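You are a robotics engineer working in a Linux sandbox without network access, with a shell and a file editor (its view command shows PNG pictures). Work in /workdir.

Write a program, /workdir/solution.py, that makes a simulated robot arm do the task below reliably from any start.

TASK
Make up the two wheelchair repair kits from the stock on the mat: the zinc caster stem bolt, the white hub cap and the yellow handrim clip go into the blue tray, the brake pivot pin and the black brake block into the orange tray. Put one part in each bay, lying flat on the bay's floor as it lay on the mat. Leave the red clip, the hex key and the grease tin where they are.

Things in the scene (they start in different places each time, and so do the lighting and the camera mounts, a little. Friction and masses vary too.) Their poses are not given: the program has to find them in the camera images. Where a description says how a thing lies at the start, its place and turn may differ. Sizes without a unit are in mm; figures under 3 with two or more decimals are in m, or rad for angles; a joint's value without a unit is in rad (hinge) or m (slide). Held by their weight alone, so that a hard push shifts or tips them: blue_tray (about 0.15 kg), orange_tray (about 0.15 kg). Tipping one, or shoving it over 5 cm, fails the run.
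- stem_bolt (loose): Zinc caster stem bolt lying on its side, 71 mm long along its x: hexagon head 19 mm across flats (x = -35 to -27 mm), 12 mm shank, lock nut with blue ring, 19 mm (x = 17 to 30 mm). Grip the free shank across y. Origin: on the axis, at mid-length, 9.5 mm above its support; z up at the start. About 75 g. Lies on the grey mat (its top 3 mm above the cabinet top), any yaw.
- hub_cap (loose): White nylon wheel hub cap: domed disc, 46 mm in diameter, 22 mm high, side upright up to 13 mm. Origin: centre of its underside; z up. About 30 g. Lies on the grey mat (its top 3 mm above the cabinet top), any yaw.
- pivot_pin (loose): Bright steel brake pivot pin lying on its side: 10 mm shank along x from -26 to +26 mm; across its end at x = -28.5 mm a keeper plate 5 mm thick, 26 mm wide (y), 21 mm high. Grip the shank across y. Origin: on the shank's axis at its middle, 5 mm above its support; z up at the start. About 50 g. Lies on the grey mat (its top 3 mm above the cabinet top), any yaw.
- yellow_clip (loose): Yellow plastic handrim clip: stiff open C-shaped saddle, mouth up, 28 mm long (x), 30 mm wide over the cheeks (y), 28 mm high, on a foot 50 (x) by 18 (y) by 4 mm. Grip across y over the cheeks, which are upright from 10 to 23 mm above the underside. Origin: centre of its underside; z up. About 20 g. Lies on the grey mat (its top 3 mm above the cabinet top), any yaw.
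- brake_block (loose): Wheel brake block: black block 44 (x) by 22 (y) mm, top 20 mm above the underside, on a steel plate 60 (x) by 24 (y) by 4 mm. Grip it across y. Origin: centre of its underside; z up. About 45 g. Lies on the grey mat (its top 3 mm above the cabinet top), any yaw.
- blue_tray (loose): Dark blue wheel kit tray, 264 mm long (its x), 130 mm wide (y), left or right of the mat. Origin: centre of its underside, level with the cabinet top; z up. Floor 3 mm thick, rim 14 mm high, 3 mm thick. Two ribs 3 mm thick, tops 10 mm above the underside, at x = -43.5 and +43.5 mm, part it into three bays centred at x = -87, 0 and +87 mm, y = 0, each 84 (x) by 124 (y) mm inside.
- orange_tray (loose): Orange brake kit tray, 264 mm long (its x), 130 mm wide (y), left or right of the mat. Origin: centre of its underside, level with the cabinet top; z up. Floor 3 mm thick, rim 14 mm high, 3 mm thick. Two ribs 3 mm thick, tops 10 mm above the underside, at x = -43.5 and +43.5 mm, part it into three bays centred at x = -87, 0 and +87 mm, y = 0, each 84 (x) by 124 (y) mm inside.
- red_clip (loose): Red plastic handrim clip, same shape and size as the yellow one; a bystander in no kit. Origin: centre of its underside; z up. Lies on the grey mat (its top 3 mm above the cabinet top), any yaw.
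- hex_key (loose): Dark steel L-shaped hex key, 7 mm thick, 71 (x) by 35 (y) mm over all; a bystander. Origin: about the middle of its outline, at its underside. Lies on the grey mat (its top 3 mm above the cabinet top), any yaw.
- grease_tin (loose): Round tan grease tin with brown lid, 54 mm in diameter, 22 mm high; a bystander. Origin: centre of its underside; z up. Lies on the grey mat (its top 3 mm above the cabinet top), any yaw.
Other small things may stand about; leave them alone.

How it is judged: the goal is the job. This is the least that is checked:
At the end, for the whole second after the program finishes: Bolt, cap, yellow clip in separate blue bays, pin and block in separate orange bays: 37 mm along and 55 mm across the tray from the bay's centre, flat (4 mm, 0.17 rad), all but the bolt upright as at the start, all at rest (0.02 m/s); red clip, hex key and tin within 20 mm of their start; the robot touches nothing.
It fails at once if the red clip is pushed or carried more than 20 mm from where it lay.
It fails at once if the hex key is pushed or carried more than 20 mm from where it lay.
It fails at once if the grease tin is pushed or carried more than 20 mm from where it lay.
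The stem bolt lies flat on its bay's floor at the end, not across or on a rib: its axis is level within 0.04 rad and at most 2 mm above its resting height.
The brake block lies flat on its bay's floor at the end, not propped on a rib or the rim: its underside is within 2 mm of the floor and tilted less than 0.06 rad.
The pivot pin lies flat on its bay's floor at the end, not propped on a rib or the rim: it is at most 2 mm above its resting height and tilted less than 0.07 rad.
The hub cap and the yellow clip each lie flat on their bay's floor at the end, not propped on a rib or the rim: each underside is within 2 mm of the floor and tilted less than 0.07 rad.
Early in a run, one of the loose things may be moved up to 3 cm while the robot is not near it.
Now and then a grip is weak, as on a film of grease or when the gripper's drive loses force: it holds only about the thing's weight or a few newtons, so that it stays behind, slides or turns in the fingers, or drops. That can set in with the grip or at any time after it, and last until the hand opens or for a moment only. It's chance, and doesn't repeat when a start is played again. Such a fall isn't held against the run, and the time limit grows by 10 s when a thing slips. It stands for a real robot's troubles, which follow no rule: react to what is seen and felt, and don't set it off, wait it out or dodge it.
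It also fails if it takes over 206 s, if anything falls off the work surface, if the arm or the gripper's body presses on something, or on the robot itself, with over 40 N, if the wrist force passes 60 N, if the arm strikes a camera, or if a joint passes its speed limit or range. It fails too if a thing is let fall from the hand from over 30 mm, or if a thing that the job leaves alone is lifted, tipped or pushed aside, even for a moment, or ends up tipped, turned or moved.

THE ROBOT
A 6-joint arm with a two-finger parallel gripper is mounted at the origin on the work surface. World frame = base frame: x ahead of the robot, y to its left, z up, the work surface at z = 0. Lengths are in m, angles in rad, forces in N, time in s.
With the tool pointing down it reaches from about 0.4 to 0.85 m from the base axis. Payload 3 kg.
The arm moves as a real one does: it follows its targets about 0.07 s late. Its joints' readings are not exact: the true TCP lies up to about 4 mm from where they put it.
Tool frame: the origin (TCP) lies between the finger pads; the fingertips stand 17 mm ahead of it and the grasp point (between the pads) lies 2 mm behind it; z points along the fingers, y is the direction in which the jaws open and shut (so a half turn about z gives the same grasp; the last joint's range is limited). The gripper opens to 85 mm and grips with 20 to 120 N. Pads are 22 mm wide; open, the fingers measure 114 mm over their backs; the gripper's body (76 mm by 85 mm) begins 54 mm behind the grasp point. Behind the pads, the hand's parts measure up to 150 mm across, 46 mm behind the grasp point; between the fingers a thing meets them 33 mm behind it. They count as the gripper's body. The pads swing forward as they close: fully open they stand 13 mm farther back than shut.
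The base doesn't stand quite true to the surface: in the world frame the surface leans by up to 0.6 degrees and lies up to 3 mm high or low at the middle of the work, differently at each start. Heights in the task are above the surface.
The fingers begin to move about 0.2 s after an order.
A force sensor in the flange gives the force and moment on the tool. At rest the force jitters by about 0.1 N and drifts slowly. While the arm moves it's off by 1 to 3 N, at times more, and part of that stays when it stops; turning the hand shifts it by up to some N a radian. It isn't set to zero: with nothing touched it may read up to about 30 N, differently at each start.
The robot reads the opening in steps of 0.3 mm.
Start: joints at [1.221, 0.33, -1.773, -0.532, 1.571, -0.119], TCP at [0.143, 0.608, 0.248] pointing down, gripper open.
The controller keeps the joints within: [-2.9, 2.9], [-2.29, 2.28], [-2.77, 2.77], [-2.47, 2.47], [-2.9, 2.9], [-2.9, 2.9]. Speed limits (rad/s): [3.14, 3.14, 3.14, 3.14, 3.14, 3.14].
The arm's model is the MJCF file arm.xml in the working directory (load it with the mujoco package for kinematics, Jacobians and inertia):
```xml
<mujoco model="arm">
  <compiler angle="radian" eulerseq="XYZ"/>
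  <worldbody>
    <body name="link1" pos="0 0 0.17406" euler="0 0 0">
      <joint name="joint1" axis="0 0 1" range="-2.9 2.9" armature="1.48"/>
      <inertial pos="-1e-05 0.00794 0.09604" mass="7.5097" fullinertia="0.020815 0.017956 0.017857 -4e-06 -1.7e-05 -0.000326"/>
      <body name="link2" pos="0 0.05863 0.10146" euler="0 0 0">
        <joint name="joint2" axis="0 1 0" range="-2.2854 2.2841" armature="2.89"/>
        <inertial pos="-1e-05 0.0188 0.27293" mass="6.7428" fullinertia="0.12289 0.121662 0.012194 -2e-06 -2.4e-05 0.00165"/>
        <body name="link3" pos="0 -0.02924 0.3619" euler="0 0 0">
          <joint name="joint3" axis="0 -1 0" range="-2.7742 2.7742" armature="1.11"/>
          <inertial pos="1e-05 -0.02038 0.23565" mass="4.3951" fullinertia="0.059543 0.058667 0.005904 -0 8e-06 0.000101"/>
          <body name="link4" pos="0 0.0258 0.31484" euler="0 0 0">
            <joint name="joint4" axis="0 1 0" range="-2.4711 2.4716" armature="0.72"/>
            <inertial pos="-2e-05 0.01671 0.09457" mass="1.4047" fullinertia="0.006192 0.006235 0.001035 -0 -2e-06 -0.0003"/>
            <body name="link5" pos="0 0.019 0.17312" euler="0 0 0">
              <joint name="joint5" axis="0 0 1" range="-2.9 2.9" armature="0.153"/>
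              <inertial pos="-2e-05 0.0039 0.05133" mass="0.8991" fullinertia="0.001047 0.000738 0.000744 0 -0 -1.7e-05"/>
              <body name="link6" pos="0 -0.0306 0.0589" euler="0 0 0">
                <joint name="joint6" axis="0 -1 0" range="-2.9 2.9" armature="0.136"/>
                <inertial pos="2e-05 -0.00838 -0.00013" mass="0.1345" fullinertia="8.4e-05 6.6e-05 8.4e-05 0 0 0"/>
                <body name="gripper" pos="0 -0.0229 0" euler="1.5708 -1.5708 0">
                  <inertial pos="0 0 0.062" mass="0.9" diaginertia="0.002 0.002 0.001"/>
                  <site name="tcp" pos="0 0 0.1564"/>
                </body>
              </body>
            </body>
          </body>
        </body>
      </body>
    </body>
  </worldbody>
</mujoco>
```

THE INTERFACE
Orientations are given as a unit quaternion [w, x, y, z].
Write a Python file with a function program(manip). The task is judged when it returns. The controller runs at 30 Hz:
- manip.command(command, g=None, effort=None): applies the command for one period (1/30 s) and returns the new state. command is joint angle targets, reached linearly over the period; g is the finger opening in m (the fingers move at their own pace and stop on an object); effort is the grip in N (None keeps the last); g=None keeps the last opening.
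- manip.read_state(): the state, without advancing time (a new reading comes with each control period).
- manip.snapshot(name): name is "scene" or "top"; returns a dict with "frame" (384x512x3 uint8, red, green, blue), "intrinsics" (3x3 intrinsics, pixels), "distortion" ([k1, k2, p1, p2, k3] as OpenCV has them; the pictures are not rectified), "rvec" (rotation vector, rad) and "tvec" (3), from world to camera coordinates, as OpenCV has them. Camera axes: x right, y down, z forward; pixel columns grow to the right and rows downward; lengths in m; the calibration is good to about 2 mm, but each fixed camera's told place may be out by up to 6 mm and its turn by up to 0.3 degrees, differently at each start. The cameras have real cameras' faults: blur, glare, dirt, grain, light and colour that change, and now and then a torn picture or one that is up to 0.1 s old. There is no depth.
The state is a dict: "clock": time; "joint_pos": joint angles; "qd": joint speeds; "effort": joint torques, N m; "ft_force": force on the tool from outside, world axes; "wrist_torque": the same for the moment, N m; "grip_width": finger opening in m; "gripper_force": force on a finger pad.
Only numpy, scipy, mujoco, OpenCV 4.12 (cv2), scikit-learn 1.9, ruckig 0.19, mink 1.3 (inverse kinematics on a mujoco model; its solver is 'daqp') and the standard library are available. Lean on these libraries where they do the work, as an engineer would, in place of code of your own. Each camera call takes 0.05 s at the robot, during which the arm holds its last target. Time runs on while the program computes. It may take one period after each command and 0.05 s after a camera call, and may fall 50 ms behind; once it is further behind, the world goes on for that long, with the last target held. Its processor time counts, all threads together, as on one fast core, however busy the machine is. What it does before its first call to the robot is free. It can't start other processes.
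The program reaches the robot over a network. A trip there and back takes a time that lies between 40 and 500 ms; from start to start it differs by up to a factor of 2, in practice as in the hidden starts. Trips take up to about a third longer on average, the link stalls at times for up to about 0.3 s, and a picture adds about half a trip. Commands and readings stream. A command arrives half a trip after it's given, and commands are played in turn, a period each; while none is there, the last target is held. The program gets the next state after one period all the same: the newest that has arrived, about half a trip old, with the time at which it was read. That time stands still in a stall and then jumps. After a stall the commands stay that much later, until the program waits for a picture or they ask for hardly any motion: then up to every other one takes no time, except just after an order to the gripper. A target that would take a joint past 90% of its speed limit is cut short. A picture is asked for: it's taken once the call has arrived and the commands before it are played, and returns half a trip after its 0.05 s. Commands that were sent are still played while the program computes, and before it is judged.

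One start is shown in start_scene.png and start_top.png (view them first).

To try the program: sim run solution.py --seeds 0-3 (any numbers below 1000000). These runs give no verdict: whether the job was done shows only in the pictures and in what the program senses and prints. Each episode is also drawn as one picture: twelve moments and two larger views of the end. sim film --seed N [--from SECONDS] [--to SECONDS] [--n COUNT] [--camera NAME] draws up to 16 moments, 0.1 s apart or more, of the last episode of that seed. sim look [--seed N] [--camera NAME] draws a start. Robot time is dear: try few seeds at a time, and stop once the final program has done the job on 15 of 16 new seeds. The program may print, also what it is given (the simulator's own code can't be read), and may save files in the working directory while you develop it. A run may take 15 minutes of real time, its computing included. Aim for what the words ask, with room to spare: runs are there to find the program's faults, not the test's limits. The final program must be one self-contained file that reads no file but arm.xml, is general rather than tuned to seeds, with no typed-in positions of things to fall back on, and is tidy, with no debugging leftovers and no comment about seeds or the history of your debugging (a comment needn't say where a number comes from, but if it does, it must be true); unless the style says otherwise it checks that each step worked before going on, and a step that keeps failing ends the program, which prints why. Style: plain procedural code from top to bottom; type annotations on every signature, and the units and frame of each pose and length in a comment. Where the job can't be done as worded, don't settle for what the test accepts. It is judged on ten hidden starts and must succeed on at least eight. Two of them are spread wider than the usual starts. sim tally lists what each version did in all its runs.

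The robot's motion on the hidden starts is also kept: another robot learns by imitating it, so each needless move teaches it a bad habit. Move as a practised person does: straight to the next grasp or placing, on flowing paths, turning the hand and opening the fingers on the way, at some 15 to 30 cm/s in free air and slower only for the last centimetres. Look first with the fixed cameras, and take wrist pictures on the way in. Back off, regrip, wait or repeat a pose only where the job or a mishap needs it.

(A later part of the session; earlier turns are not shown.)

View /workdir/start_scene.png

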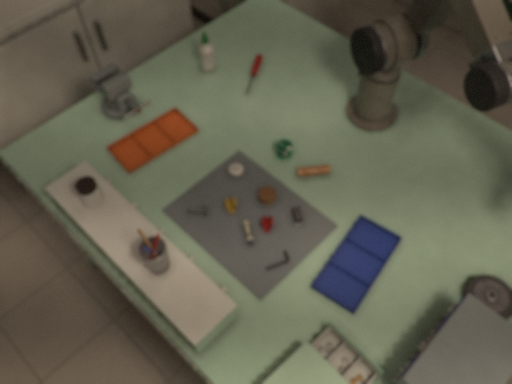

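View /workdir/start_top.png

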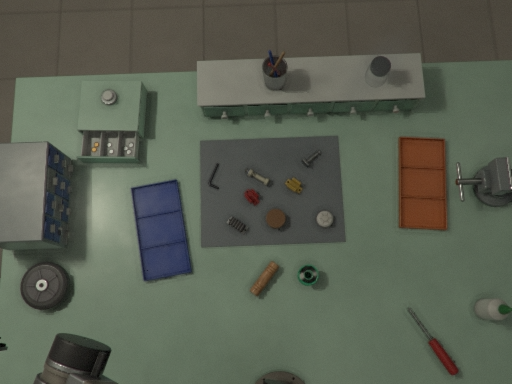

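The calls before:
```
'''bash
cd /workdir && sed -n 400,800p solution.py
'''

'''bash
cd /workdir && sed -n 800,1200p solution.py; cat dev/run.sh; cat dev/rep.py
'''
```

```text


def tray_colour(colour: Array, tray: str) -> Array:
    """How blue or how orange each cell is."""
    return (colour[..., 2 if tray == "blue" else 0] - colour[..., 1]) / colour.sum(axis=2)


def fit_tray(tint: Array, seen: Array, pose: Array, eye: Array) -> Array:
    """Flat pose (map frame) of the tray outline that best fits the tinted cells near a pose."""
    inside = seen & covered([outward(pose, rectangle(TRAY_HALF))])
    if inside.sum() * CELL ** 2 < 0.008:
        return pose
    share = np.clip(tint / (0.6 * np.percentile(tint[inside], 60)), 0, 1)
    for band, soft, stride in ((0.045, 0.005, 7), (0.009, 0.001, 1)):
        near = (seen & covered([outward(pose, rectangle(TRAY_HALF + band))])
                & ~covered([outward(pose, rectangle(TRAY_HALF - band))]))
        points, wanted, start = GRID[near][::stride], share[near][::stride], pose

        def misfit(step: Array) -> Array:
            trial = start + step * [0.001, 0.001, 0.01]
            reach = NORMALS[::4] @ inward(trial, points).T
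            outline = TRAY_SOLID[:, :2] + (TRAY_SOLID[:, :2] - inward(trial, eye)) * TRAY_SOLID[:, 2:] / eye[2]
            gap = (reach - (NORMALS[::4] @ outline.T).max(axis=1, keepdims=True)).max(axis=0)
            return np.r_[expit(-gap / soft) - wanted, 0.02 * step]

        pose = start + least_squares(misfit, np.zeros(3), method="lm", ftol=1e-3).x * [0.001, 0.001, 0.01]
    return pose


def find_tray(colour: Array, seen: Array, tray: str, eye: Array) -> Array:
    """Flat pose of a tray, map frame."""
    tint = tray_colour(colour, tray)
    blob = largest_blob(grown(grown(seen & (blurred(tint, 0.003) > 0.045), -0.018), 0.018))
    if not 0.5 < blob.sum() * CELL ** 2 / (4 * TRAY_HALF.prod()) < 1.5:
        raise Stop(f"the {tray} tray is not to be seen")
    centre, size, degrees = cv2.minAreaRect(GRID[blob].astype(np.float32))
    yaw = np.radians(degrees) + (np.pi / 2 if size[0] < size[1] else 0)
    return fit_tray(tint, seen, np.r_[centre, (yaw + np.pi / 2) % np.pi - np.pi / 2], eye)


def make_view(world: World, colour: Array, seen: Array) -> View:
    """Takes the lighting out of the plan, on each kind of ground by itself."""
    grounds = [grown(world.mat, -0.005), ~grown(world.mat, 0.005) & ~grown(tray_cells(world), 0.0075) & ~world.clutter]
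    grounds += [bay_cells(world, tray, 0.005) for tray in world.trays]
    mean, ground, colours = colour.copy(), np.zeros(SIZE, int), np.ones((5, 3))
    for kind, mask in enumerate(grounds, 1):
        mask = mask & seen
        x, y, width, height = cv2.boundingRect(mask.astype(np.uint8))
        if width:
            crop = np.s_[y:y + height, x:x + width]
            weight = mask[crop][..., None].astype(np.float32)
            sums = blurred(np.dstack([colour[crop] * weight, weight]), DETAIL)
            np.divide(sums[..., :3], sums[..., 3:], out=mean[crop], where=weight > 0)
            ground[mask], colours[kind] = kind, np.median(colour[mask][::5], axis=0)
    return View(world.eye, seen, ground, colours, (colour - mean) @ OPPONENT)


def template(name: str, pose: Array, centre: Array, eye: Array) -> tuple[Array, Array]:
    """A thing at a flat pose as seen on the PATCH about a centre (m, map frame): the detail that
    each layer and the shade around it add, and the weight of each cell."""
    reach = NORMALS @ inward(pose, centre + PATCH.reshape(-1, 2)).T.astype(np.float32)
    layers, free, nearest = [], 1.0, np.inf
    for _, solids in LOOKS[name]:
        gap = np.min([outside(solid, pose, eye, reach) for solid in solids], axis=0)
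        cover = expit(-gap / 0.0008)
        layers.append(free * cover)
        free, nearest = free * (1 - cover), np.minimum(nearest, gap)
    layers.append(free * expit((0.003 - nearest) / 0.002))
    stack = np.stack(layers, axis=1).reshape(*PATCH.shape[:2], -1)
    weight = np.minimum(2.5 * blurred(1 - free.reshape(PATCH.shape[:2]), 0.003), 1)
    return stack - blurred(stack, DETAIL), weight[..., None]


def contrasts(name: str, view: View) -> Array:
    """Usual contrast of each of a thing's layers with each kind of ground; none where that is 0."""
    table = np.array([[1 + np.array(colour) - ground for colour, _ in LOOKS[name]] + [SHADE * ground]
                      for ground in view.colours], np.float32) @ OPPONENT
    table[0] = 0
    return table


def window(plan: Array, top: int, left: int, rows: int, columns: int) -> Array:
    """A block of a plan's cells with a template's margin all round; zero beyond the plan."""
    block = np.zeros((rows + 2 * HALF, columns + 2 * HALF) + plan.shape[2:], plan.dtype)
    down, right = max(HALF - top, 0), max(HALF - left, 0)
    part = plan[top - HALF + down:top + rows + HALF, left - HALF + right:left + columns + HALF]
    block[down:down + part.shape[0], right:right + part.shape[1]] = part
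    return block


def correlation(name: str, view: View, pose: Array) -> float:
    """How well a thing at a flat pose (map frame) matches the view, at most 1."""
    at = cells(pose)
    layers, weight = template(name, pose, GRID[at], view.eye)
    expected = np.einsum("ijl,ijlc->ijc", layers, contrasts(name, view)[window(view.ground, *at, 1, 1)])
    detail, power = window(view.detail, *at, 1, 1), (weight * expected ** 2).sum() + 1e-6
    return float((weight * expected * detail).sum() / np.sqrt(power * ((weight * detail ** 2).sum() + 0.03 * power)))


def correlation_map(name: str, view: View, region: Array) -> tuple[Array, Array]:
    """The best correlation in each cell of a region, and the yaw (rad, map frame) that gives it."""
    left, top, columns, rows = cv2.boundingRect(region.astype(np.uint8))
    centre = GRID[top + rows // 2, left + columns // 2]
    detail = window(view.detail, top, left, rows, columns)
    colours = contrasts(name, view)[1 + np.bincount(view.ground[region], minlength=2)[1:].argmax()]
    yaws = np.radians(np.arange(0, 1 if name in ROUND else 360 if name in ONE_WAY else 180, 12))
    layers, weights = map(np.array, zip(*(template(name, np.r_[centre, yaw], centre, view.eye) for yaw in yaws)))
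    expected = layers @ colours
    power = (weights * expected ** 2).sum(axis=(1, 2, 3))[:, None, None]
    match = fftconvolve(np.moveaxis(detail, 2, 0)[None], np.moveaxis(weights * expected, 3, 1)[..., ::-1, ::-1],
                        "valid", axes=(2, 3)).sum(axis=1)
    energy = fftconvolve((detail ** 2).sum(axis=2)[None], weights[:, ::-1, ::-1, 0], "valid", axes=(1, 2))
    scores = match / np.sqrt(power * (energy + 0.03 * power))
    best, yaw = np.zeros(SIZE), np.zeros(SIZE)
    best[top:top + rows, left:left + columns] = scores.max(axis=0)
    yaw[top:top + rows, left:left + columns] = yaws[scores.argmax(axis=0)]
    return best * region, yaw


def refined(name: str, view: View, pose: Array) -> Array:
    """The flat pose (map frame) near a rough one that best explains the view, both with the usual
    contrasts and with the layers free to take any colour, as glare and reflections change them."""
    at, scale = cells(pose), np.array([0.001, 0.001, 0.0 if name in ROUND else 0.03])
    groups = [[pose]]
    if name in PARTS and name in ONE_WAY:
        groups = [[np.r_[outward(pose, [slide, 0.0]), pose[2] + flip] for slide in (-0.008, -0.004, 0.0, 0.004, 0.008)]
                  for flip in (0.0, np.pi)]
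    elif name == "brake_block":
        groups = [[np.r_[outward(pose, [slide, side]), pose[2] + turn] for side in (-0.004, 0.0, 0.004)
                   for turn in (-0.15, 0.0, 0.15)] for slide in (-0.008, 0.0, 0.008)]
    weight = np.sqrt(np.max([template(name, start, GRID[at], view.eye)[1] for group in groups for start in group[::4]], axis=0))
    ground = window(view.ground, *at, 1, 1)
    weight, usual = weight * (ground[..., None] > 0), contrasts(name, view)[ground.ravel()]
    detail = (weight * window(view.detail, *at, 1, 1)).reshape(-1, 3)

    def misfit(trial: Array) -> Array:
        layers = (weight * template(name, trial, GRID[at], view.eye)[0]).reshape(len(detail), -1)
        colours = np.linalg.solve(layers.T @ layers + 0.5 * np.eye(layers.shape[1]), layers.T @ detail)
        expected = np.einsum("nl,nlc->nc", layers, usual)
        gain = max(0.0, (expected * detail).sum() / ((expected ** 2).sum() + 1e-6))
        return np.r_[(detail - layers @ colours).ravel(), (detail - gain * expected).ravel()]

    def polished(start: Array) -> tuple[float, Array]:
        fit = least_squares(lambda x: np.r_[misfit(start + (x - 10) * scale), 0.02 * (x - 10)], np.full(3, 10.0),
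                            method="lm", diff_step=0.02, ftol=5e-3, max_nfev=24)
        return fit.cost, start + (fit.x - 10) * scale

    starts = [min(group, key=lambda start: (misfit(start) ** 2).sum()) for group in groups]
    return min(map(polished, starts), key=lambda result: result[0])[1]


def peak(scores: Array, yaws: Array) -> tuple[float, Array]:
    """The best correlation of a map and its flat pose (map frame)."""
    at = np.unravel_index(scores.argmax(), SIZE)
    return scores[at], np.r_[GRID[at], yaws[at]]


def note(world: World, view: View, name: str, rough: Array) -> None:
    """Records a thing seen near a flat pose (map frame)."""
    world.things[name] = refined(name, view, rough)
    world.scores[name] = correlation(name, view, world.things[name])
    world.unsure.discard(name)
    world.missing.discard(name)


def lose(world: World, name: str) -> None:
    world.unsure.add(name)
    world.missing.add(name)


def find_things(world: World, view: View) -> None:
    """Finds everything on the mat, the clearest match first."""
    free = view.ground == 1
    maps = {name: correlation_map(name, view, free) for name in LOOKS}
    while maps:
        name = max(maps, key=lambda other: maps[other][0][free].max())
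        scores, yaws = maps.pop(name)
        score, pose = peak(scores * free, yaws)
        if score < FOUND:
            raise Stop(f"the {name} is not to be seen on the mat")
        note(world, view, name, pose)
        free &= ~around(pose, 0.045)


def in_sight(world: World, view: View, name: str) -> bool:
    return bool(view.seen[grown(footprint(name, world.things[name]), 0.005)].all())


def taken_by_others(world: World, name: str) -> Array:
    """Cells under the other things whose places are known."""
    return covered([outward(pose, solid) for other, pose in world.things.items()
                    if other != name and other not in world.unsure for solid in solids_of(other)])


def track(world: World, view: View, name: str) -> None:
    """Confirms a thing where it was, or finds it near there; if neither, a part is missing."""
    pose = world.things[name]
    if name not in world.unsure and correlation(name, view, pose) > 0.88 * world.scores[name]:
        return
    region = around(pose, 0.045) & view.seen & ~grown(taken_by_others(world, name), 0.008)
    score, match = peak(*correlation_map(name, view, region)) if region.any() else (0.0, pose)
    in_place = np.linalg.norm(match[:2] - pose[:2]) < 0.01
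    if score > max(FOUND, (0.5 if in_place else 0.7) * world.scores[name]):
        note(world, view, name, match)
    elif name in PARTS:
        lose(world, name)


def search(world: World, view: View, name: str) -> None:
    """Looks for a lost part wherever the view shows something unaccounted for."""
    taken = grown(taken_by_others(world, name), 0.008)
    free = (view.ground > 0) & ~grown(taken, 0.005)
    strength = blurred(np.linalg.norm(view.detail, axis=2) * free, 0.008) * around(world.things[name], 0.3)
    results = []
    for _ in range(3):
        spot = GRID[np.unravel_index(strength.argmax(), SIZE)]
        pose = refined(name, view, peak(*correlation_map(name, view, around(spot, 0.03)))[1])
        results.append((correlation(name, view, pose) if not taken[cells(pose)] else 0.0, pose))
        strength *= ~around(spot, 0.05)
    score, pose = max(results, key=lambda result: result[0])
    if score > 0.45:
        note(world, view, name, pose)


def find_mark(robot: Robot, world: World, shot: dict) -> None:
    """Measures how far from its place in the base frame the camera sees the wrist's cap."""
    place = robot.hand[:2] * (1 + MARK_OUT / np.linalg.norm(robot.hand[:2]))
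    light = np.log(rectified(shot, robot.hand[2] + MARK_UP)[0])
    away = place - world.eye[:2]
    turns = np.arctan2(away[1], away[0]) + np.linspace(-1.75, 1.75, 36)     # the rim that stands free
    rim = np.column_stack([np.cos(turns), np.sin(turns)])
    shift = np.zeros(2)
    for spacing, count, fuss in ((0.0012, 25, 1.0), (0.0003, 19, 0.0)):
        trials = shift + spacing * (np.indices((count, count)).reshape(2, -1).T - count // 2)
        outer, inner, face = (sampled(light, place + trials[:, None] + (MARK_RADIUS + side) * rim)
                              for side in (0.0013, -0.0013, -0.004))
        edge = np.sqrt(np.linalg.norm(outer - inner, axis=2)).mean(axis=1)
        uneven = np.linalg.norm(face - face.mean(axis=1, keepdims=True), axis=2).mean(axis=1)
        shift = trials[(edge - 1.5 * fuss * uneven).argmax()]
    if edge.max() > 0.55:
        world.marks.append(np.r_[place, shift])


def to_base(world: World, point: Array) -> Array:
    """A point (m) from the map frame to the base frame, trusting the nearest marks most."""
    if not world.marks:
        return point[:2].copy()
    marks = np.array(world.marks)
    weights = 1 / (0.15 ** 2 + ((marks[:, :2] - point[:2]) ** 2).sum(axis=1))
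    weights *= 1 / (1 + ((marks[:, 2:] - np.median(marks[:, 2:], axis=0)) ** 2).sum(axis=1) / 0.003 ** 2)
    return point[:2] - weights @ marks[:, 2:] / weights.sum()


def survey(robot: Robot) -> World:
    """The first look: mat, trays, clutter and all the things."""
    shot = robot.manip.snapshot("top")
    eye = camera_place(shot)
    plan, seen = rectified(shot, FLOOR)
    seen &= ~hidden_cells(robot, eye)
    world = World(eye, find_mat(plan, seen), np.zeros(SIZE, bool))
    colour = plan / np.median(plan[world.mat], axis=0)
    for tray in ("blue", "orange"):
        world.trays[tray] = find_tray(colour, seen & ~world.mat, tray, eye)
    world.clutter = find_clutter(world, plan, seen)
    find_things(world, make_view(world, colour, seen))
    return world


def observe(robot: Robot, world: World, held: str) -> View:
    """Takes a picture and brings up to date whatever the arm leaves in sight."""
    shot = robot.manip.snapshot("top")
    clock = robot.manip.read_state()["clock"]
    plan, seen = rectified(shot, FLOOR)
    seen &= ~hidden_cells(robot, world.eye)
    colour = plan / np.median(plan[world.mat & seen], axis=0)
    find_mark(robot, world, shot)
    for tray, pose in world.trays.items():
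        fitted = fit_tray(tray_colour(colour, tray), seen, pose, world.eye)
        corners = [outward(option, rectangle(TRAY_HALF)) for option in (pose, fitted)]
        share = seen[covered(corners[1:])].mean()
        if share > 0.95 or abs(corners[1] - corners[0]).max() > 0.005:
            world.trays[tray] = fitted
        if share > 0.5:
            world.seen_at[tray] = clock
    view = make_view(world, colour, seen)
    for name in LOOKS:
        if name != held and in_sight(world, view, name):
            track(world, view, name)
            world.seen_at[name] = clock
    robot.state = robot.manip.read_state()
    return view


def look(robot: Robot, world: World, held: str = "") -> View:
    """Observes the scene, and once more if several things seem to have jumped, as in a torn picture."""
    before = {name: pose for name, pose in (world.things | world.trays).items() if name not in world.unsure}
    for _ in range(2):
        view = observe(robot, world, held)
        now = world.things | world.trays
        moved = [name for name, pose in before.items() if np.linalg.norm(now[name][:2] - pose[:2]) > 0.011]
        if len(moved) < 2:
            break
    world.shifted |= len(moved) == 1
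    return view


def may_have_moved(world: World, name: str) -> bool:
    """Whether someone else may have shifted a thing or tray since it was last seen."""
    return world.seen_at.get(name, 0.0) < (0.1 if world.shifted else EARLY)


# ---------------------------------------------------------------------------- surface height


def level_terms(point: Array) -> Array:
    """The table's height (m, base frame) at a point (m) is these terms times World.level: a
    leaning plane, the arm's error with reach, and an offset of its own for either side."""
    x, y = point[:2]
    return np.array([1.0, x - 0.55, y, np.hypot(x, y) - 0.6, expit((y - 0.24) / 0.02), expit((-y - 0.24) / 0.02)])


def level_at(world: World, terms: Array) -> tuple[float, float]:
    """A height or a difference of heights (m) and the most by which it may be wrong (m)."""
    return terms @ world.level, 3 * np.sqrt(terms @ world.level_cov @ terms)


def learn_level(world: World, terms: Array, felt: float, sigma: float) -> None:
    """Takes in a felt height or difference (m) with its standard error (m), unless it is absurd."""
    spread = terms @ world.level_cov @ terms + sigma ** 2
    surprise = felt - terms @ world.level
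    if surprise ** 2 < 16 * spread:
        gain = world.level_cov @ terms / spread
        world.level = world.level + gain * surprise
        world.level_cov = world.level_cov - np.outer(gain, gain) * spread


# ---------------------------------------------------------------------------- moving


def tip_reach(opening: float) -> float:
    """How far (m) the fingertips stand ahead of the TCP at an opening (m). The pads swing on an
    arc, from 17 mm when shut to 4 mm when fully open."""
    return np.sqrt(0.0575 ** 2 - (opening / 2 - 0.0057) ** 2) - 0.0402


def hand_at(robot: Robot, joints: Array) -> Array:
    """Hand pose (base frame) for joint angles (rad)."""
    robot.arm.update(joints)
    tcp = robot.arm.data.site("tcp")
    return np.r_[tcp.xpos, np.arctan2(tcp.xmat[3], tcp.xmat[0])]


def joints_for(robot: Robot, hand: Array, rounds: int) -> Array:
    """Joint angles (rad) for a hand pose (base frame), solved from the last target."""
    down = mink.SO3.from_z_radians(hand[3]) @ mink.SO3.from_x_radians(np.pi)
    robot.task.set_target(mink.SE3.from_rotation_and_translation(down, hand[:3]))
    robot.arm.update(robot.joints)
    for _ in range(rounds):
        robot.arm.integrate_inplace(mink.solve_ik(robot.arm, [robot.task], 1.0, "daqp", damping=1e-6), 1.0)
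    return robot.arm.q


def step(robot: Robot, hand: Array, opening: float | None = None) -> None:
    """Commands a hand pose (base frame) and perhaps an opening (m) for one period."""
    robot.joints, robot.hand = joints_for(robot, hand, 2), np.array(hand)
    robot.state = robot.manip.command(robot.joints, opening, GRIP)


def nearest_yaw(robot: Robot, point: Array, yaw: float) -> float:
    """Of the yaws (rad) a half turn apart that give the same grasp at a point (m, base frame),
    the one within the wrist's range that takes the least turning."""
    yaws = yaw + np.pi * np.arange(-4, 5)
    yaws = yaws[abs(np.arctan2(point[1], point[0]) - yaws) < WRIST_RANGE]
    return yaws[abs(yaws - robot.hand[3]).argmin()]


def ramp(distance: float, limits: tuple, least_time: float = 0.0) -> Array:
    """Share of a distance (m or rad) done after each period, from rest to rest."""
    request, course = InputParameter(1), Trajectory(1)
    distance = max(abs(distance), 1e-6)
    request.current_position, request.target_position = [0.0], [distance]
    request.max_velocity, request.max_acceleration, request.max_jerk = ([limit] for limit in limits)
    Ruckig(1).calculate(request, course)
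    count = int(np.ceil(max(course.duration, least_time) / PERIOD))
    return np.array([course.at_time(t)[0][0] for t in np.linspace(0, course.duration, count + 1)[1:]]) / distance


def route(start: Array, goal: Array, share: Array) -> Array:
    """Points (m) at shares of the way between two points: straight, or bowed clear of the base."""
    line = start[:2] + share[:, None] * (goal[:2] - start[:2])
    probe = np.linspace(0.1, 0.9, 17)
    radii = np.linalg.norm(start[:2] + probe[:, None] * (goal[:2] - start[:2]), axis=1)
    least = min(INNER_REACH, np.linalg.norm(start[:2]), np.linalg.norm(goal[:2]))
    bow = max(0.0, ((least - radii) / (probe * (1 - probe))).max())
    return line * (1 + bow * share * (1 - share) / np.linalg.norm(line, axis=1))[:, None]


def safe_height(world: World, start: Array, goal: Array, load: str) -> float:
    """Height (m, base frame) at which fingertips or a load pass over everything on a route."""
    way = route(start, goal, np.linspace(0, 1, 40))
    top = RIM
```

```text
    top = RIM
    for name, pose in world.things.items():
        if name != load and np.linalg.norm(way - pose[:2], axis=1).min() < 0.085:
            top = max(top, FLOOR + height_of(name))
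    if distance_to(world.clutter)[cells(way)].min() < 0.05:
        top = CLUTTER_HEIGHT
    return top + 0.016 + max(level_at(world, level_terms(point))[0] for point in (start, goal))


def arc(start: Array, goal: Array, safe: float) -> Array:
    """Hand poses (base frame), one a period, that rise, cross and sink in one flowing motion and
    cross only with the TCP above a safe height (m)."""
    length, turn = np.linalg.norm(goal[:2] - start[:2]), goal[3] - start[3]
    cruise = max(safe + 0.012, goal[2])
    lift, glide, drop = max(cruise - start[2], 0.0), min(cruise - start[2], 0.0), goal[2] - cruise
    rise, sink = ramp(lift, RISE), ramp(drop, SINK)
    cross = ramp(np.hypot(length, glide), TRAVEL, PERIOD * len(ramp(turn, TURN)))
    swept = length + 0.05 * abs(turn)
    cross_from = max(0, np.sum(start[2] + lift * rise < safe - 0.008) - np.sum(swept * cross < 0.002))
    arrival = cross_from + np.sum(swept * (1 - cross) > 0.001)
    sink_from = max(len(rise), arrival - np.sum(cruise + drop * sink > safe - 0.004))
    ticks = np.arange(max(cross_from + len(cross), sink_from + len(sink)))
    rise, cross, sink = (np.interp(ticks - begin, np.arange(len(shares)), shares, left=0.0)
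                         for begin, shares in ((0, rise), (cross_from, cross), (sink_from, sink)))
    return np.column_stack([route(start, goal, cross), start[2] + lift * rise + glide * cross + drop * sink,
                            start[3] + turn * cross])


def holding(robot: Robot) -> bool:
    return robot.state["grip_width"] > 0.002


def travel(robot: Robot, world: World, goal: Array, opening: float) -> None:
    """Takes the empty hand to a hand pose (base frame), setting the opening (m) on the way."""
    safe = safe_height(world, robot.hand, goal, "") + tip_reach(0.0)
    for hand in arc(robot.hand, goal, safe):
        step(robot, hand, opening if hand[2] > safe - 0.01 else None)


def carry(robot: Robot, world: World, goal: Array, name: str) -> bool:
    """Takes the held part to a hand pose (base frame). If it is lost, brakes and returns False."""
    part = PARTS[name]
    path = arc(robot.hand, goal, safe_height(world, robot.hand, goal, name) + tip_reach(part.width) + part.tips)
    for index, hand in enumerate(path):
        step(robot, hand)
        if not holding(robot):
            for tick in index + np.cumsum(np.linspace(1, 0, 10)[1:]):
                step(robot, np.array([np.interp(tick, np.arange(len(path)), column) for column in path.T]))
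            world.things[name] = path[max(index - 20, 0), [0, 1, 3]]    # about where it fell
            return False
    return True


def feel_down(robot: Robot, lowest: float, give: float) -> float | None:
    """Creeps down until the hand meets something, and returns the TCP's height (m, base frame)
    there, or None if the lowest height (m) is reached. Contact is stiff and the readings come late,
    so the target never runs more than the give (m) below the last reading. A weakly held part just
    slides up between the pads, which shows in their force instead."""
    top, squeeze = robot.hand[2], robot.state["gripper_force"]
    forces, heights = [robot.state["ft_force"][2]], [hand_at(robot, robot.state["joint_pos"])[2]]
    while len(forces) < 12 / PERIOD and heights[-1] > lowest:
        z = min(robot.hand[2], max(robot.hand[2] - CREEP * give * PERIOD, min(heights[-1], top) - give))
        step(robot, np.r_[robot.hand[:2], z, robot.hand[3]])
        forces.append(robot.state["ft_force"][2])
        heights.append(hand_at(robot, robot.state["joint_pos"])[2])
        rise = np.array(forces) - np.median(forces)
        if heights[-1] < top + 0.003 and rise[-2:].min() > TOUCH:
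            return min(top + 0.003, heights[np.flatnonzero(rise < TOUCH / 3)[-1] + 1])
        if heights[-1] < top + 0.003 and robot.state["gripper_force"] < squeeze - 4:
            return heights[-3:][0]
    return None


def ease_to(robot: Robot, z: float, opening: float) -> None:
    """Eases the TCP to a height (m, base frame) close by, then orders an opening (m)."""
    start = robot.hand
    if abs(z - start[2]) > 0.0001:
        for share in ramp(z - start[2], RISE):
            step(robot, start + share * np.array([0, 0, z - start[2], 0]))
    step(robot, robot.hand, opening)


def await_opening(robot: Robot, opening: float) -> None:
    """Holds still until the fingers are read to be nearly at an ordered opening (m)."""
    for _ in range(round(2.0 / PERIOD)):
        if robot.state["grip_width"] > opening - 0.005:
            return
        step(robot, robot.hand)
    raise Stop("the fingers do not open")


def viewpoint(robot: Robot, world: World, point: Array, radius: float, yaw: float) -> Array:
    """A hand pose (base frame) close to a point (m) and on the way there, from which the arm leaves
    a radius (m) around the point in the camera's sight. It lies between the trays."""
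    bearing = np.arctan2(*(robot.hand[:2] - point[:2])[::-1])
    places = [point[:2] + gap * np.array([np.cos(bearing + side), np.sin(bearing + side)])
              for gap in np.arange(0.08, 0.4, 0.02) for side in np.radians(np.arange(0, 360, 20))]
    places.sort(key=lambda place: np.linalg.norm(place - robot.hand[:2]) + 1.3 * np.linalg.norm(place - point[:2]))
    bays = [bay_pose(world, tray, bay)[:2] for tray in world.trays for bay in range(3)]
    free = covered([np.vstack([GRID[world.mat], bays])]) & (distance_to(world.clutter) > 0.07)
    far = GRID[world.mat][:, 0].max() - 0.02
    for place in places:
        if np.linalg.norm(place) > INNER_REACH and place[0] < far and free[cells(place)]:
            z = safe_height(world, place, point, "") + tip_reach(0.0) + 0.012
            hand = np.r_[place, z, nearest_yaw(robot, place, yaw)]
            discs = arm_shadow(robot, joints_for(robot, hand, 5), world.eye)
            if (np.linalg.norm(discs[:, :2] - point[:2], axis=1) > discs[:, 2] + radius).all():
                return hand
    raise Stop("the arm cannot get out of the camera's way")


# ---------------------------------------------------------------------------- choosing


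def bay_of(world: World, name: str) -> int | None:
    """The bay of its own tray that a part was seen to lie in, clear of the walls."""
    outline = outward(world.things[name], np.vstack(solids_of(name)))
    for bay in range(3):
        if (abs(inward(bay_pose(world, PARTS[name].tray, bay), outline)) < BAY_HALF - 0.0005).all():
            return bay
    return None


def parts_to_do(world: World) -> list:
    """The parts that do not yet have a bay of their tray to themselves."""
    taken, left = set(), []
    for name, part in PARTS.items():
        place = (part.tray, bay_of(world, name))
        if place[1] is None or place in taken:
            left.append(name)
        taken.add(place)
    return left


def crowding(world: World, name: str, bay: int) -> float:
    """By how much (m) clutter beside a bay is closer than is comfortable for setting a part down."""
    gap = distance_to(world.clutter)[cells(bay_pose(world, PARTS[name].tray, bay))]
    return max(0.0, PARTS[name].span + 0.06 - gap)


def choose_bay(world: World, name: str) -> int:
    """The part's bay in the best sharing-out of the free bays among the parts still to go into its
    tray: short ways, and the parts that need the most room farthest from clutter."""
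    tray = PARTS[name].tray
    waiting = [name] + [other for other in parts_to_do(world) if other != name and PARTS[other].tray == tray]
    others = np.array([pose for other, pose in world.things.items() if other != name])
    free = [bay for bay in range(3) if not (abs(inward(bay_pose(world, tray, bay), others)) < BAY_HALF).all(axis=1).any()]
    if not free:
        raise Stop(f"the {tray} tray has no free bay for the {name}")
    costs = [[np.linalg.norm(bay_pose(world, tray, bay)[:2] - world.things[other][:2]) + 200 * crowding(world, other, bay) ** 2
              for bay in free] for other in waiting[:len(free)]]
    return free[linear_sum_assignment(costs)[1][0]]


def roomiest_grasp(world: World, name: str, ground: Array, obstacles: Array) -> Grasp:
    """The grasp that keeps the fingers farthest from both the part and the obstacle cells."""
    part, pose, gaps = PARTS[name], world.things[name], distance_to(obstacles)
    support = min(FLOOR, ground[footprint(name, pose)].max())
    finger = np.array([(x, y) for x in np.linspace(-PAD_HALF, PAD_HALF, 9) for y in np.linspace(0, FINGER, 7)])
    if name in ROUND:   # best taken with the yaw that it is set down with
        options = [(world.trays[part.tray][2] + turn, 0.0, 0.002 * abs(turn)) for turn in np.radians(np.arange(-90, 90, 10))]
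    else:
        options = [(pose[2], part.along + slide, 0.4 * abs(slide)) for slide in (0.0, -0.003, 0.003, 0.006)]
    grasps = []
    for yaw, along, cost in options:
        hand = np.r_[outward(np.r_[pose[:2], yaw], [along, 0.0]), yaw]
        for margin in np.arange(0.012, 0.0035, -0.001):
            side = finger + [0, part.width / 2 + margin]
            fingers = cells(outward(hand, np.vstack([side, -side])))
            room = min(margin, gaps[fingers].min() - CELL / 2)
            grasps.append((room - cost, Grasp(hand, along, part.width + 2 * margin, room, support, ground[fingers])))
    return max(grasps, key=lambda option: option[0])[1]


def plan_grasp(world: World, name: str) -> Grasp:
    """A grasp with the fingers clear of the trays' walls, or failing that, standing above them."""
    ground, others = terrain(world), taken_by_others(world, name) | world.clutter
    grasp = roomiest_grasp(world, name, ground, others | (ground > FLOOR))
    return grasp if grasp.room > 0.002 else roomiest_grasp(world, name, ground, others)


def choose_part(world: World, names: list) -> str:
    """The first of the parts that leaves the fingers good room, or else the one with the most."""
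    rooms = {}
    for name in names:
        rooms[name] = plan_grasp(world, name).room
        if rooms[name] > 0.007:
            return name
    return max(rooms, key=rooms.get)


# ---------------------------------------------------------------------------- the steps


def locate(robot: Robot, world: World, name: str) -> None:
    """Finds a part that is not where it was last seen, moving the arm out of the way as needed."""
    for radius in (0.05, 0.12, 0.2):
        travel(robot, world, viewpoint(robot, world, world.things[name], radius, robot.hand[3]), PARTS[name].width + 0.024)
        view = look(robot, world)
        if name in world.unsure:
            search(world, view, name)
        if name not in world.unsure:
            return
    raise Stop(f"the {name} is lost, or no longer lies as it did")


def pick(robot: Robot, world: World, name: str) -> tuple[Grasp, float] | None:
    """Grips a part. Returns the grasp and the TCP's height (m, base frame), or None if the fingers
    did not close on the part."""
    part = PARTS[name]
    grasp = plan_grasp(world, name)
    nearby = [other for other, pose in world.things.items() if np.linalg.norm(pose[:2] - grasp.pose[:2]) < 0.1]
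    if not world.marks or any(may_have_moved(world, other) for other in nearby):
        travel(robot, world, viewpoint(robot, world, grasp.pose, 0.05, grasp.pose[2]), grasp.opening)
        look(robot, world)
        if name in world.unsure:
            return None
        grasp = plan_grasp(world, name)
    if grasp.room < 0.001:
        raise Stop(f"there is no room for the fingers beside the {name}")
    place, terms = to_base(world, grasp.pose), level_terms(grasp.pose)
    yaw = nearest_yaw(robot, place, grasp.pose[2])
    level, doubt = level_at(world, terms)
    tips = max(grasp.support + part.tips, grasp.under.max() + 0.001)
    if doubt > min(part.slack, tips - grasp.under.max() + GIVE):
        contact = grasp.under.max() + tip_reach(grasp.opening)
        travel(robot, world, np.r_[place, level + contact + doubt, yaw], grasp.opening)
        felt = feel_down(robot, level + contact - doubt - 0.002, GIVE)
        if felt is not None and np.ptp(grasp.under) == 0:
            learn_level(world, terms, felt - contact, 0.0003)
        level = level - doubt if felt is None else felt - contact
    else:
        travel(robot, world, np.r_[place, level + tips + tip_reach(part.width), yaw], grasp.opening)
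    ease_to(robot, level + tips + tip_reach(part.width), 0.0)
    look(robot, world, name)
    for _ in range(round(1.0 / PERIOD)):
        if not holding(robot) or (robot.state["gripper_force"] > 1 and robot.state["grip_width"] < part.width + 0.001):
            break
        step(robot, robot.hand)
    if abs(robot.state["grip_width"] - part.width) < 0.004:
        grasp.along *= np.cos(yaw - grasp.pose[2])
        grasp.pose[2] = yaw
        return grasp, hand_at(robot, robot.state["joint_pos"])[2]
    print(f"{robot.state['clock']:5.1f} s  {name}: the fingers closed to {1000 * robot.state['grip_width']:.1f} mm")
    step(robot, robot.hand, grasp.opening)
    await_opening(robot, grasp.opening)
    lose(world, name)
    return None


def place(robot: Robot, world: World, name: str, grasp: Grasp, taken_at: float) -> bool:
    """Sets the held part down in a free bay; taken_at is the TCP's height (m, base frame) when it
    was gripped. Returns False if the part was lost on the way."""
    part, bay = PARTS[name], choose_bay(world, name)
    part_turn = world.things[name][2] - grasp.pose[2]
    world.unsure.add(name)

    aside = min(crowding(world, name, bay), BAY_HALF[1] - part.span - 0.012)     # toward the mat

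    def spot() -> Array:
        """Where the part's origin goes, with the tray's yaw (flat pose, map frame)."""
        centre = bay_pose(world, part.tray, bay)
        return np.r_[outward(centre, [0.0, aside * np.sign(inward(centre, GRID[world.mat].mean(axis=0))[1])]), centre[2]]

    def goal_at(z: float) -> Array:
        """Hand pose (base frame) at a height (m) over that spot. Long parts lie across the tray; for
        the cap it is the jaws that need the bay's long side."""
        centre = spot()
        yaw = nearest_yaw(robot, centre, centre[2] + (0.0 if name in ROUND else np.pi / 2))
        return np.r_[to_base(world, outward(np.r_[centre[:2], yaw], [grasp.along, 0.0])), z, yaw]

    terms = level_terms(goal_at(0.0)) - level_terms(grasp.pose)
    difference, doubt = level_at(world, terms)
    resting = taken_at + FLOOR - grasp.support
    if may_have_moved(world, part.tray):
        hover = safe_height(world, robot.hand, goal_at(0.0), name) + tip_reach(part.width) + part.tips + 0.012
        if not carry(robot, world, goal_at(hover), name):
            return False
        look(robot, world, name)
    if not carry(robot, world, goal_at(resting + difference + max(doubt - part.give, 0.001)), name):
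        return False
    z = robot.hand[2]
    if doubt > BLIND:
        firm = robot.state["gripper_force"] > 0.8 * GRIP
        felt = feel_down(robot, resting + difference - doubt + part.give, part.give if firm else GIVE)
        z = robot.hand[2] if felt is None else felt + 0.0013
        if felt is not None and firm and holding(robot):
            learn_level(world, terms, felt - resting, 0.0006)
    ease_to(robot, z, part.width + 0.009)
    kept = holding(robot)
    world.things[name] = np.r_[spot()[:2], robot.hand[3] + part_turn]
    look(robot, world, name)
    await_opening(robot, part.width + 0.009)
    return kept


def make_up_kits(robot: Robot) -> None:
    world = survey(robot)
    tries = dict.fromkeys(PARTS, 0)
    while True:
        left = parts_to_do(world)
        doubtful = sorted(world.missing if left else world.unsure)
        if doubtful:
            locate(robot, world, doubtful[0])
            continue
        if not left:
            return
        name = choose_part(world, left)
        tries[name] += 1
        if tries[name] > TRIES:
            raise Stop(f"the {name} is not in its bay after {TRIES} tries")
        gripped = pick(robot, world, name)
        if gripped is None:
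            continue
        if place(robot, world, name, *gripped):
            print(f"{robot.state['clock']:5.1f} s  {name}: set down")
        else:
            lose(world, name)
            print(f"{robot.state['clock']:5.1f} s  {name}: slipped from the fingers")


def program(manip: Any) -> None:
    arm = mink.Configuration(mujoco.MjModel.from_xml_path("arm.xml"))
    task = mink.FrameTask("tcp", "site", position_cost=1.0, orientation_cost=1.0)
    state = manip.read_state()
    robot = Robot(manip, arm, task, state, np.array(state["joint_pos"]), np.zeros(4))
    robot.hand = hand_at(robot, robot.joints)
    try:
        make_up_kits(robot)
    except Stop as reason:
        print(f"Stopped: {reason}.")
    else:
        print(f"{robot.state['clock']:5.1f} s  both kits are made up; each part was seen in its bay.")
#!/bin/bash
cd /workdir; cat solution.py dev/wrap_tail.py $2 > dev/logged.py; sim run dev/logged.py --seeds $1 | tee runs/last.txt; cat runs/last.txt >> runs/all.txt
python - <<'P'
import re,os
seed=None
for l in open('runs/last.txt'):
    m=re.match(r'seed (\d+):',l)
    if m: seed=m[1]
    m=re.search(r'log (runs/\S+)',l)
    if m: os.rename(m[1],f'runs/s{seed}.pkl')
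P
import sys; sys.path.insert(0,'dev')
from off import *
np.set_printoptions(precision=1)
def load(s): return pickle.load(open(f'runs/s{s}.pkl','rb'))
if __name__=='__main__':
  for s in sys.argv[1:]:
    G=load(s); r=robot(None); prev=None; print('== seed',s)
    for k,l in enumerate(G['looks']):
        w=S.World(**l['world']); ch=''
        if prev:
            for n in w.things:
                d=w.things[n]-prev.things[n]
                if n in w.unsure and n not in prev.unsure: ch+=f' {n}?'
                elif (n in prev.unsure and n not in w.unsure) or abs(d).max()>0:
                    b=S.bay_of(w,n) if n in S.PARTS else None
                    ch+=f' {n}:{d[:2]*1000}{np.degrees(d[2]):.0f}d s={w.scores[n]:.2f}'+(f' bay{b}{S.inward(S.bay_pose(w,S.PARTS[n].tray,b),w.things[n])*1000}' if b is not None else '')
            for t in w.trays:
                d=(w.trays[t]-prev.trays[t])*[1000,1000,57]
                if abs(d).max()>1.2: ch+=f' {t}:{d}'
        mk=w.marks[-1]*1000 if prev and len(w.marks)>len(prev.marks) else None
        print(k,'%.1f cpu %.2f'%(l['clock'],l['cpu']),l['held'],mk,ch); prev=w
    for e in G['ev']:
        f=np.array([x[2]['ft_force'] for x in G['steps'][e[1]:e[2]+30]]); f=np.linalg.norm(f-np.median(f[:e[2]-e[1]],0),axis=1)
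        print('feel %.1fs from %.1f felt %s peak %.0f'%((e[2]-e[1])/30,e[3]*1000,e[5] and round(e[5]*1000,1),f.max()))
    print('level',w.level*1000)
    # pad force while holding
    LK=G['looks']
    for a,b in zip(LK,LK[1:]):
        if a['held'] and b['i']-a['i']>25:
            f=np.array([[x[2]['gripper_force'],x[2]['grip_width']*1000] for x in G['steps'][a['i']:b['i']]])
            if f[8:14,0].max()>2 and (f[8:,0].min()<17 or np.ptp(f[8:,1])>0.7): print(' hold %.1f'%a['clock'],a['held'],' '.join('%.0f/%.1f'%tuple(x) for x in f[::8]))
```

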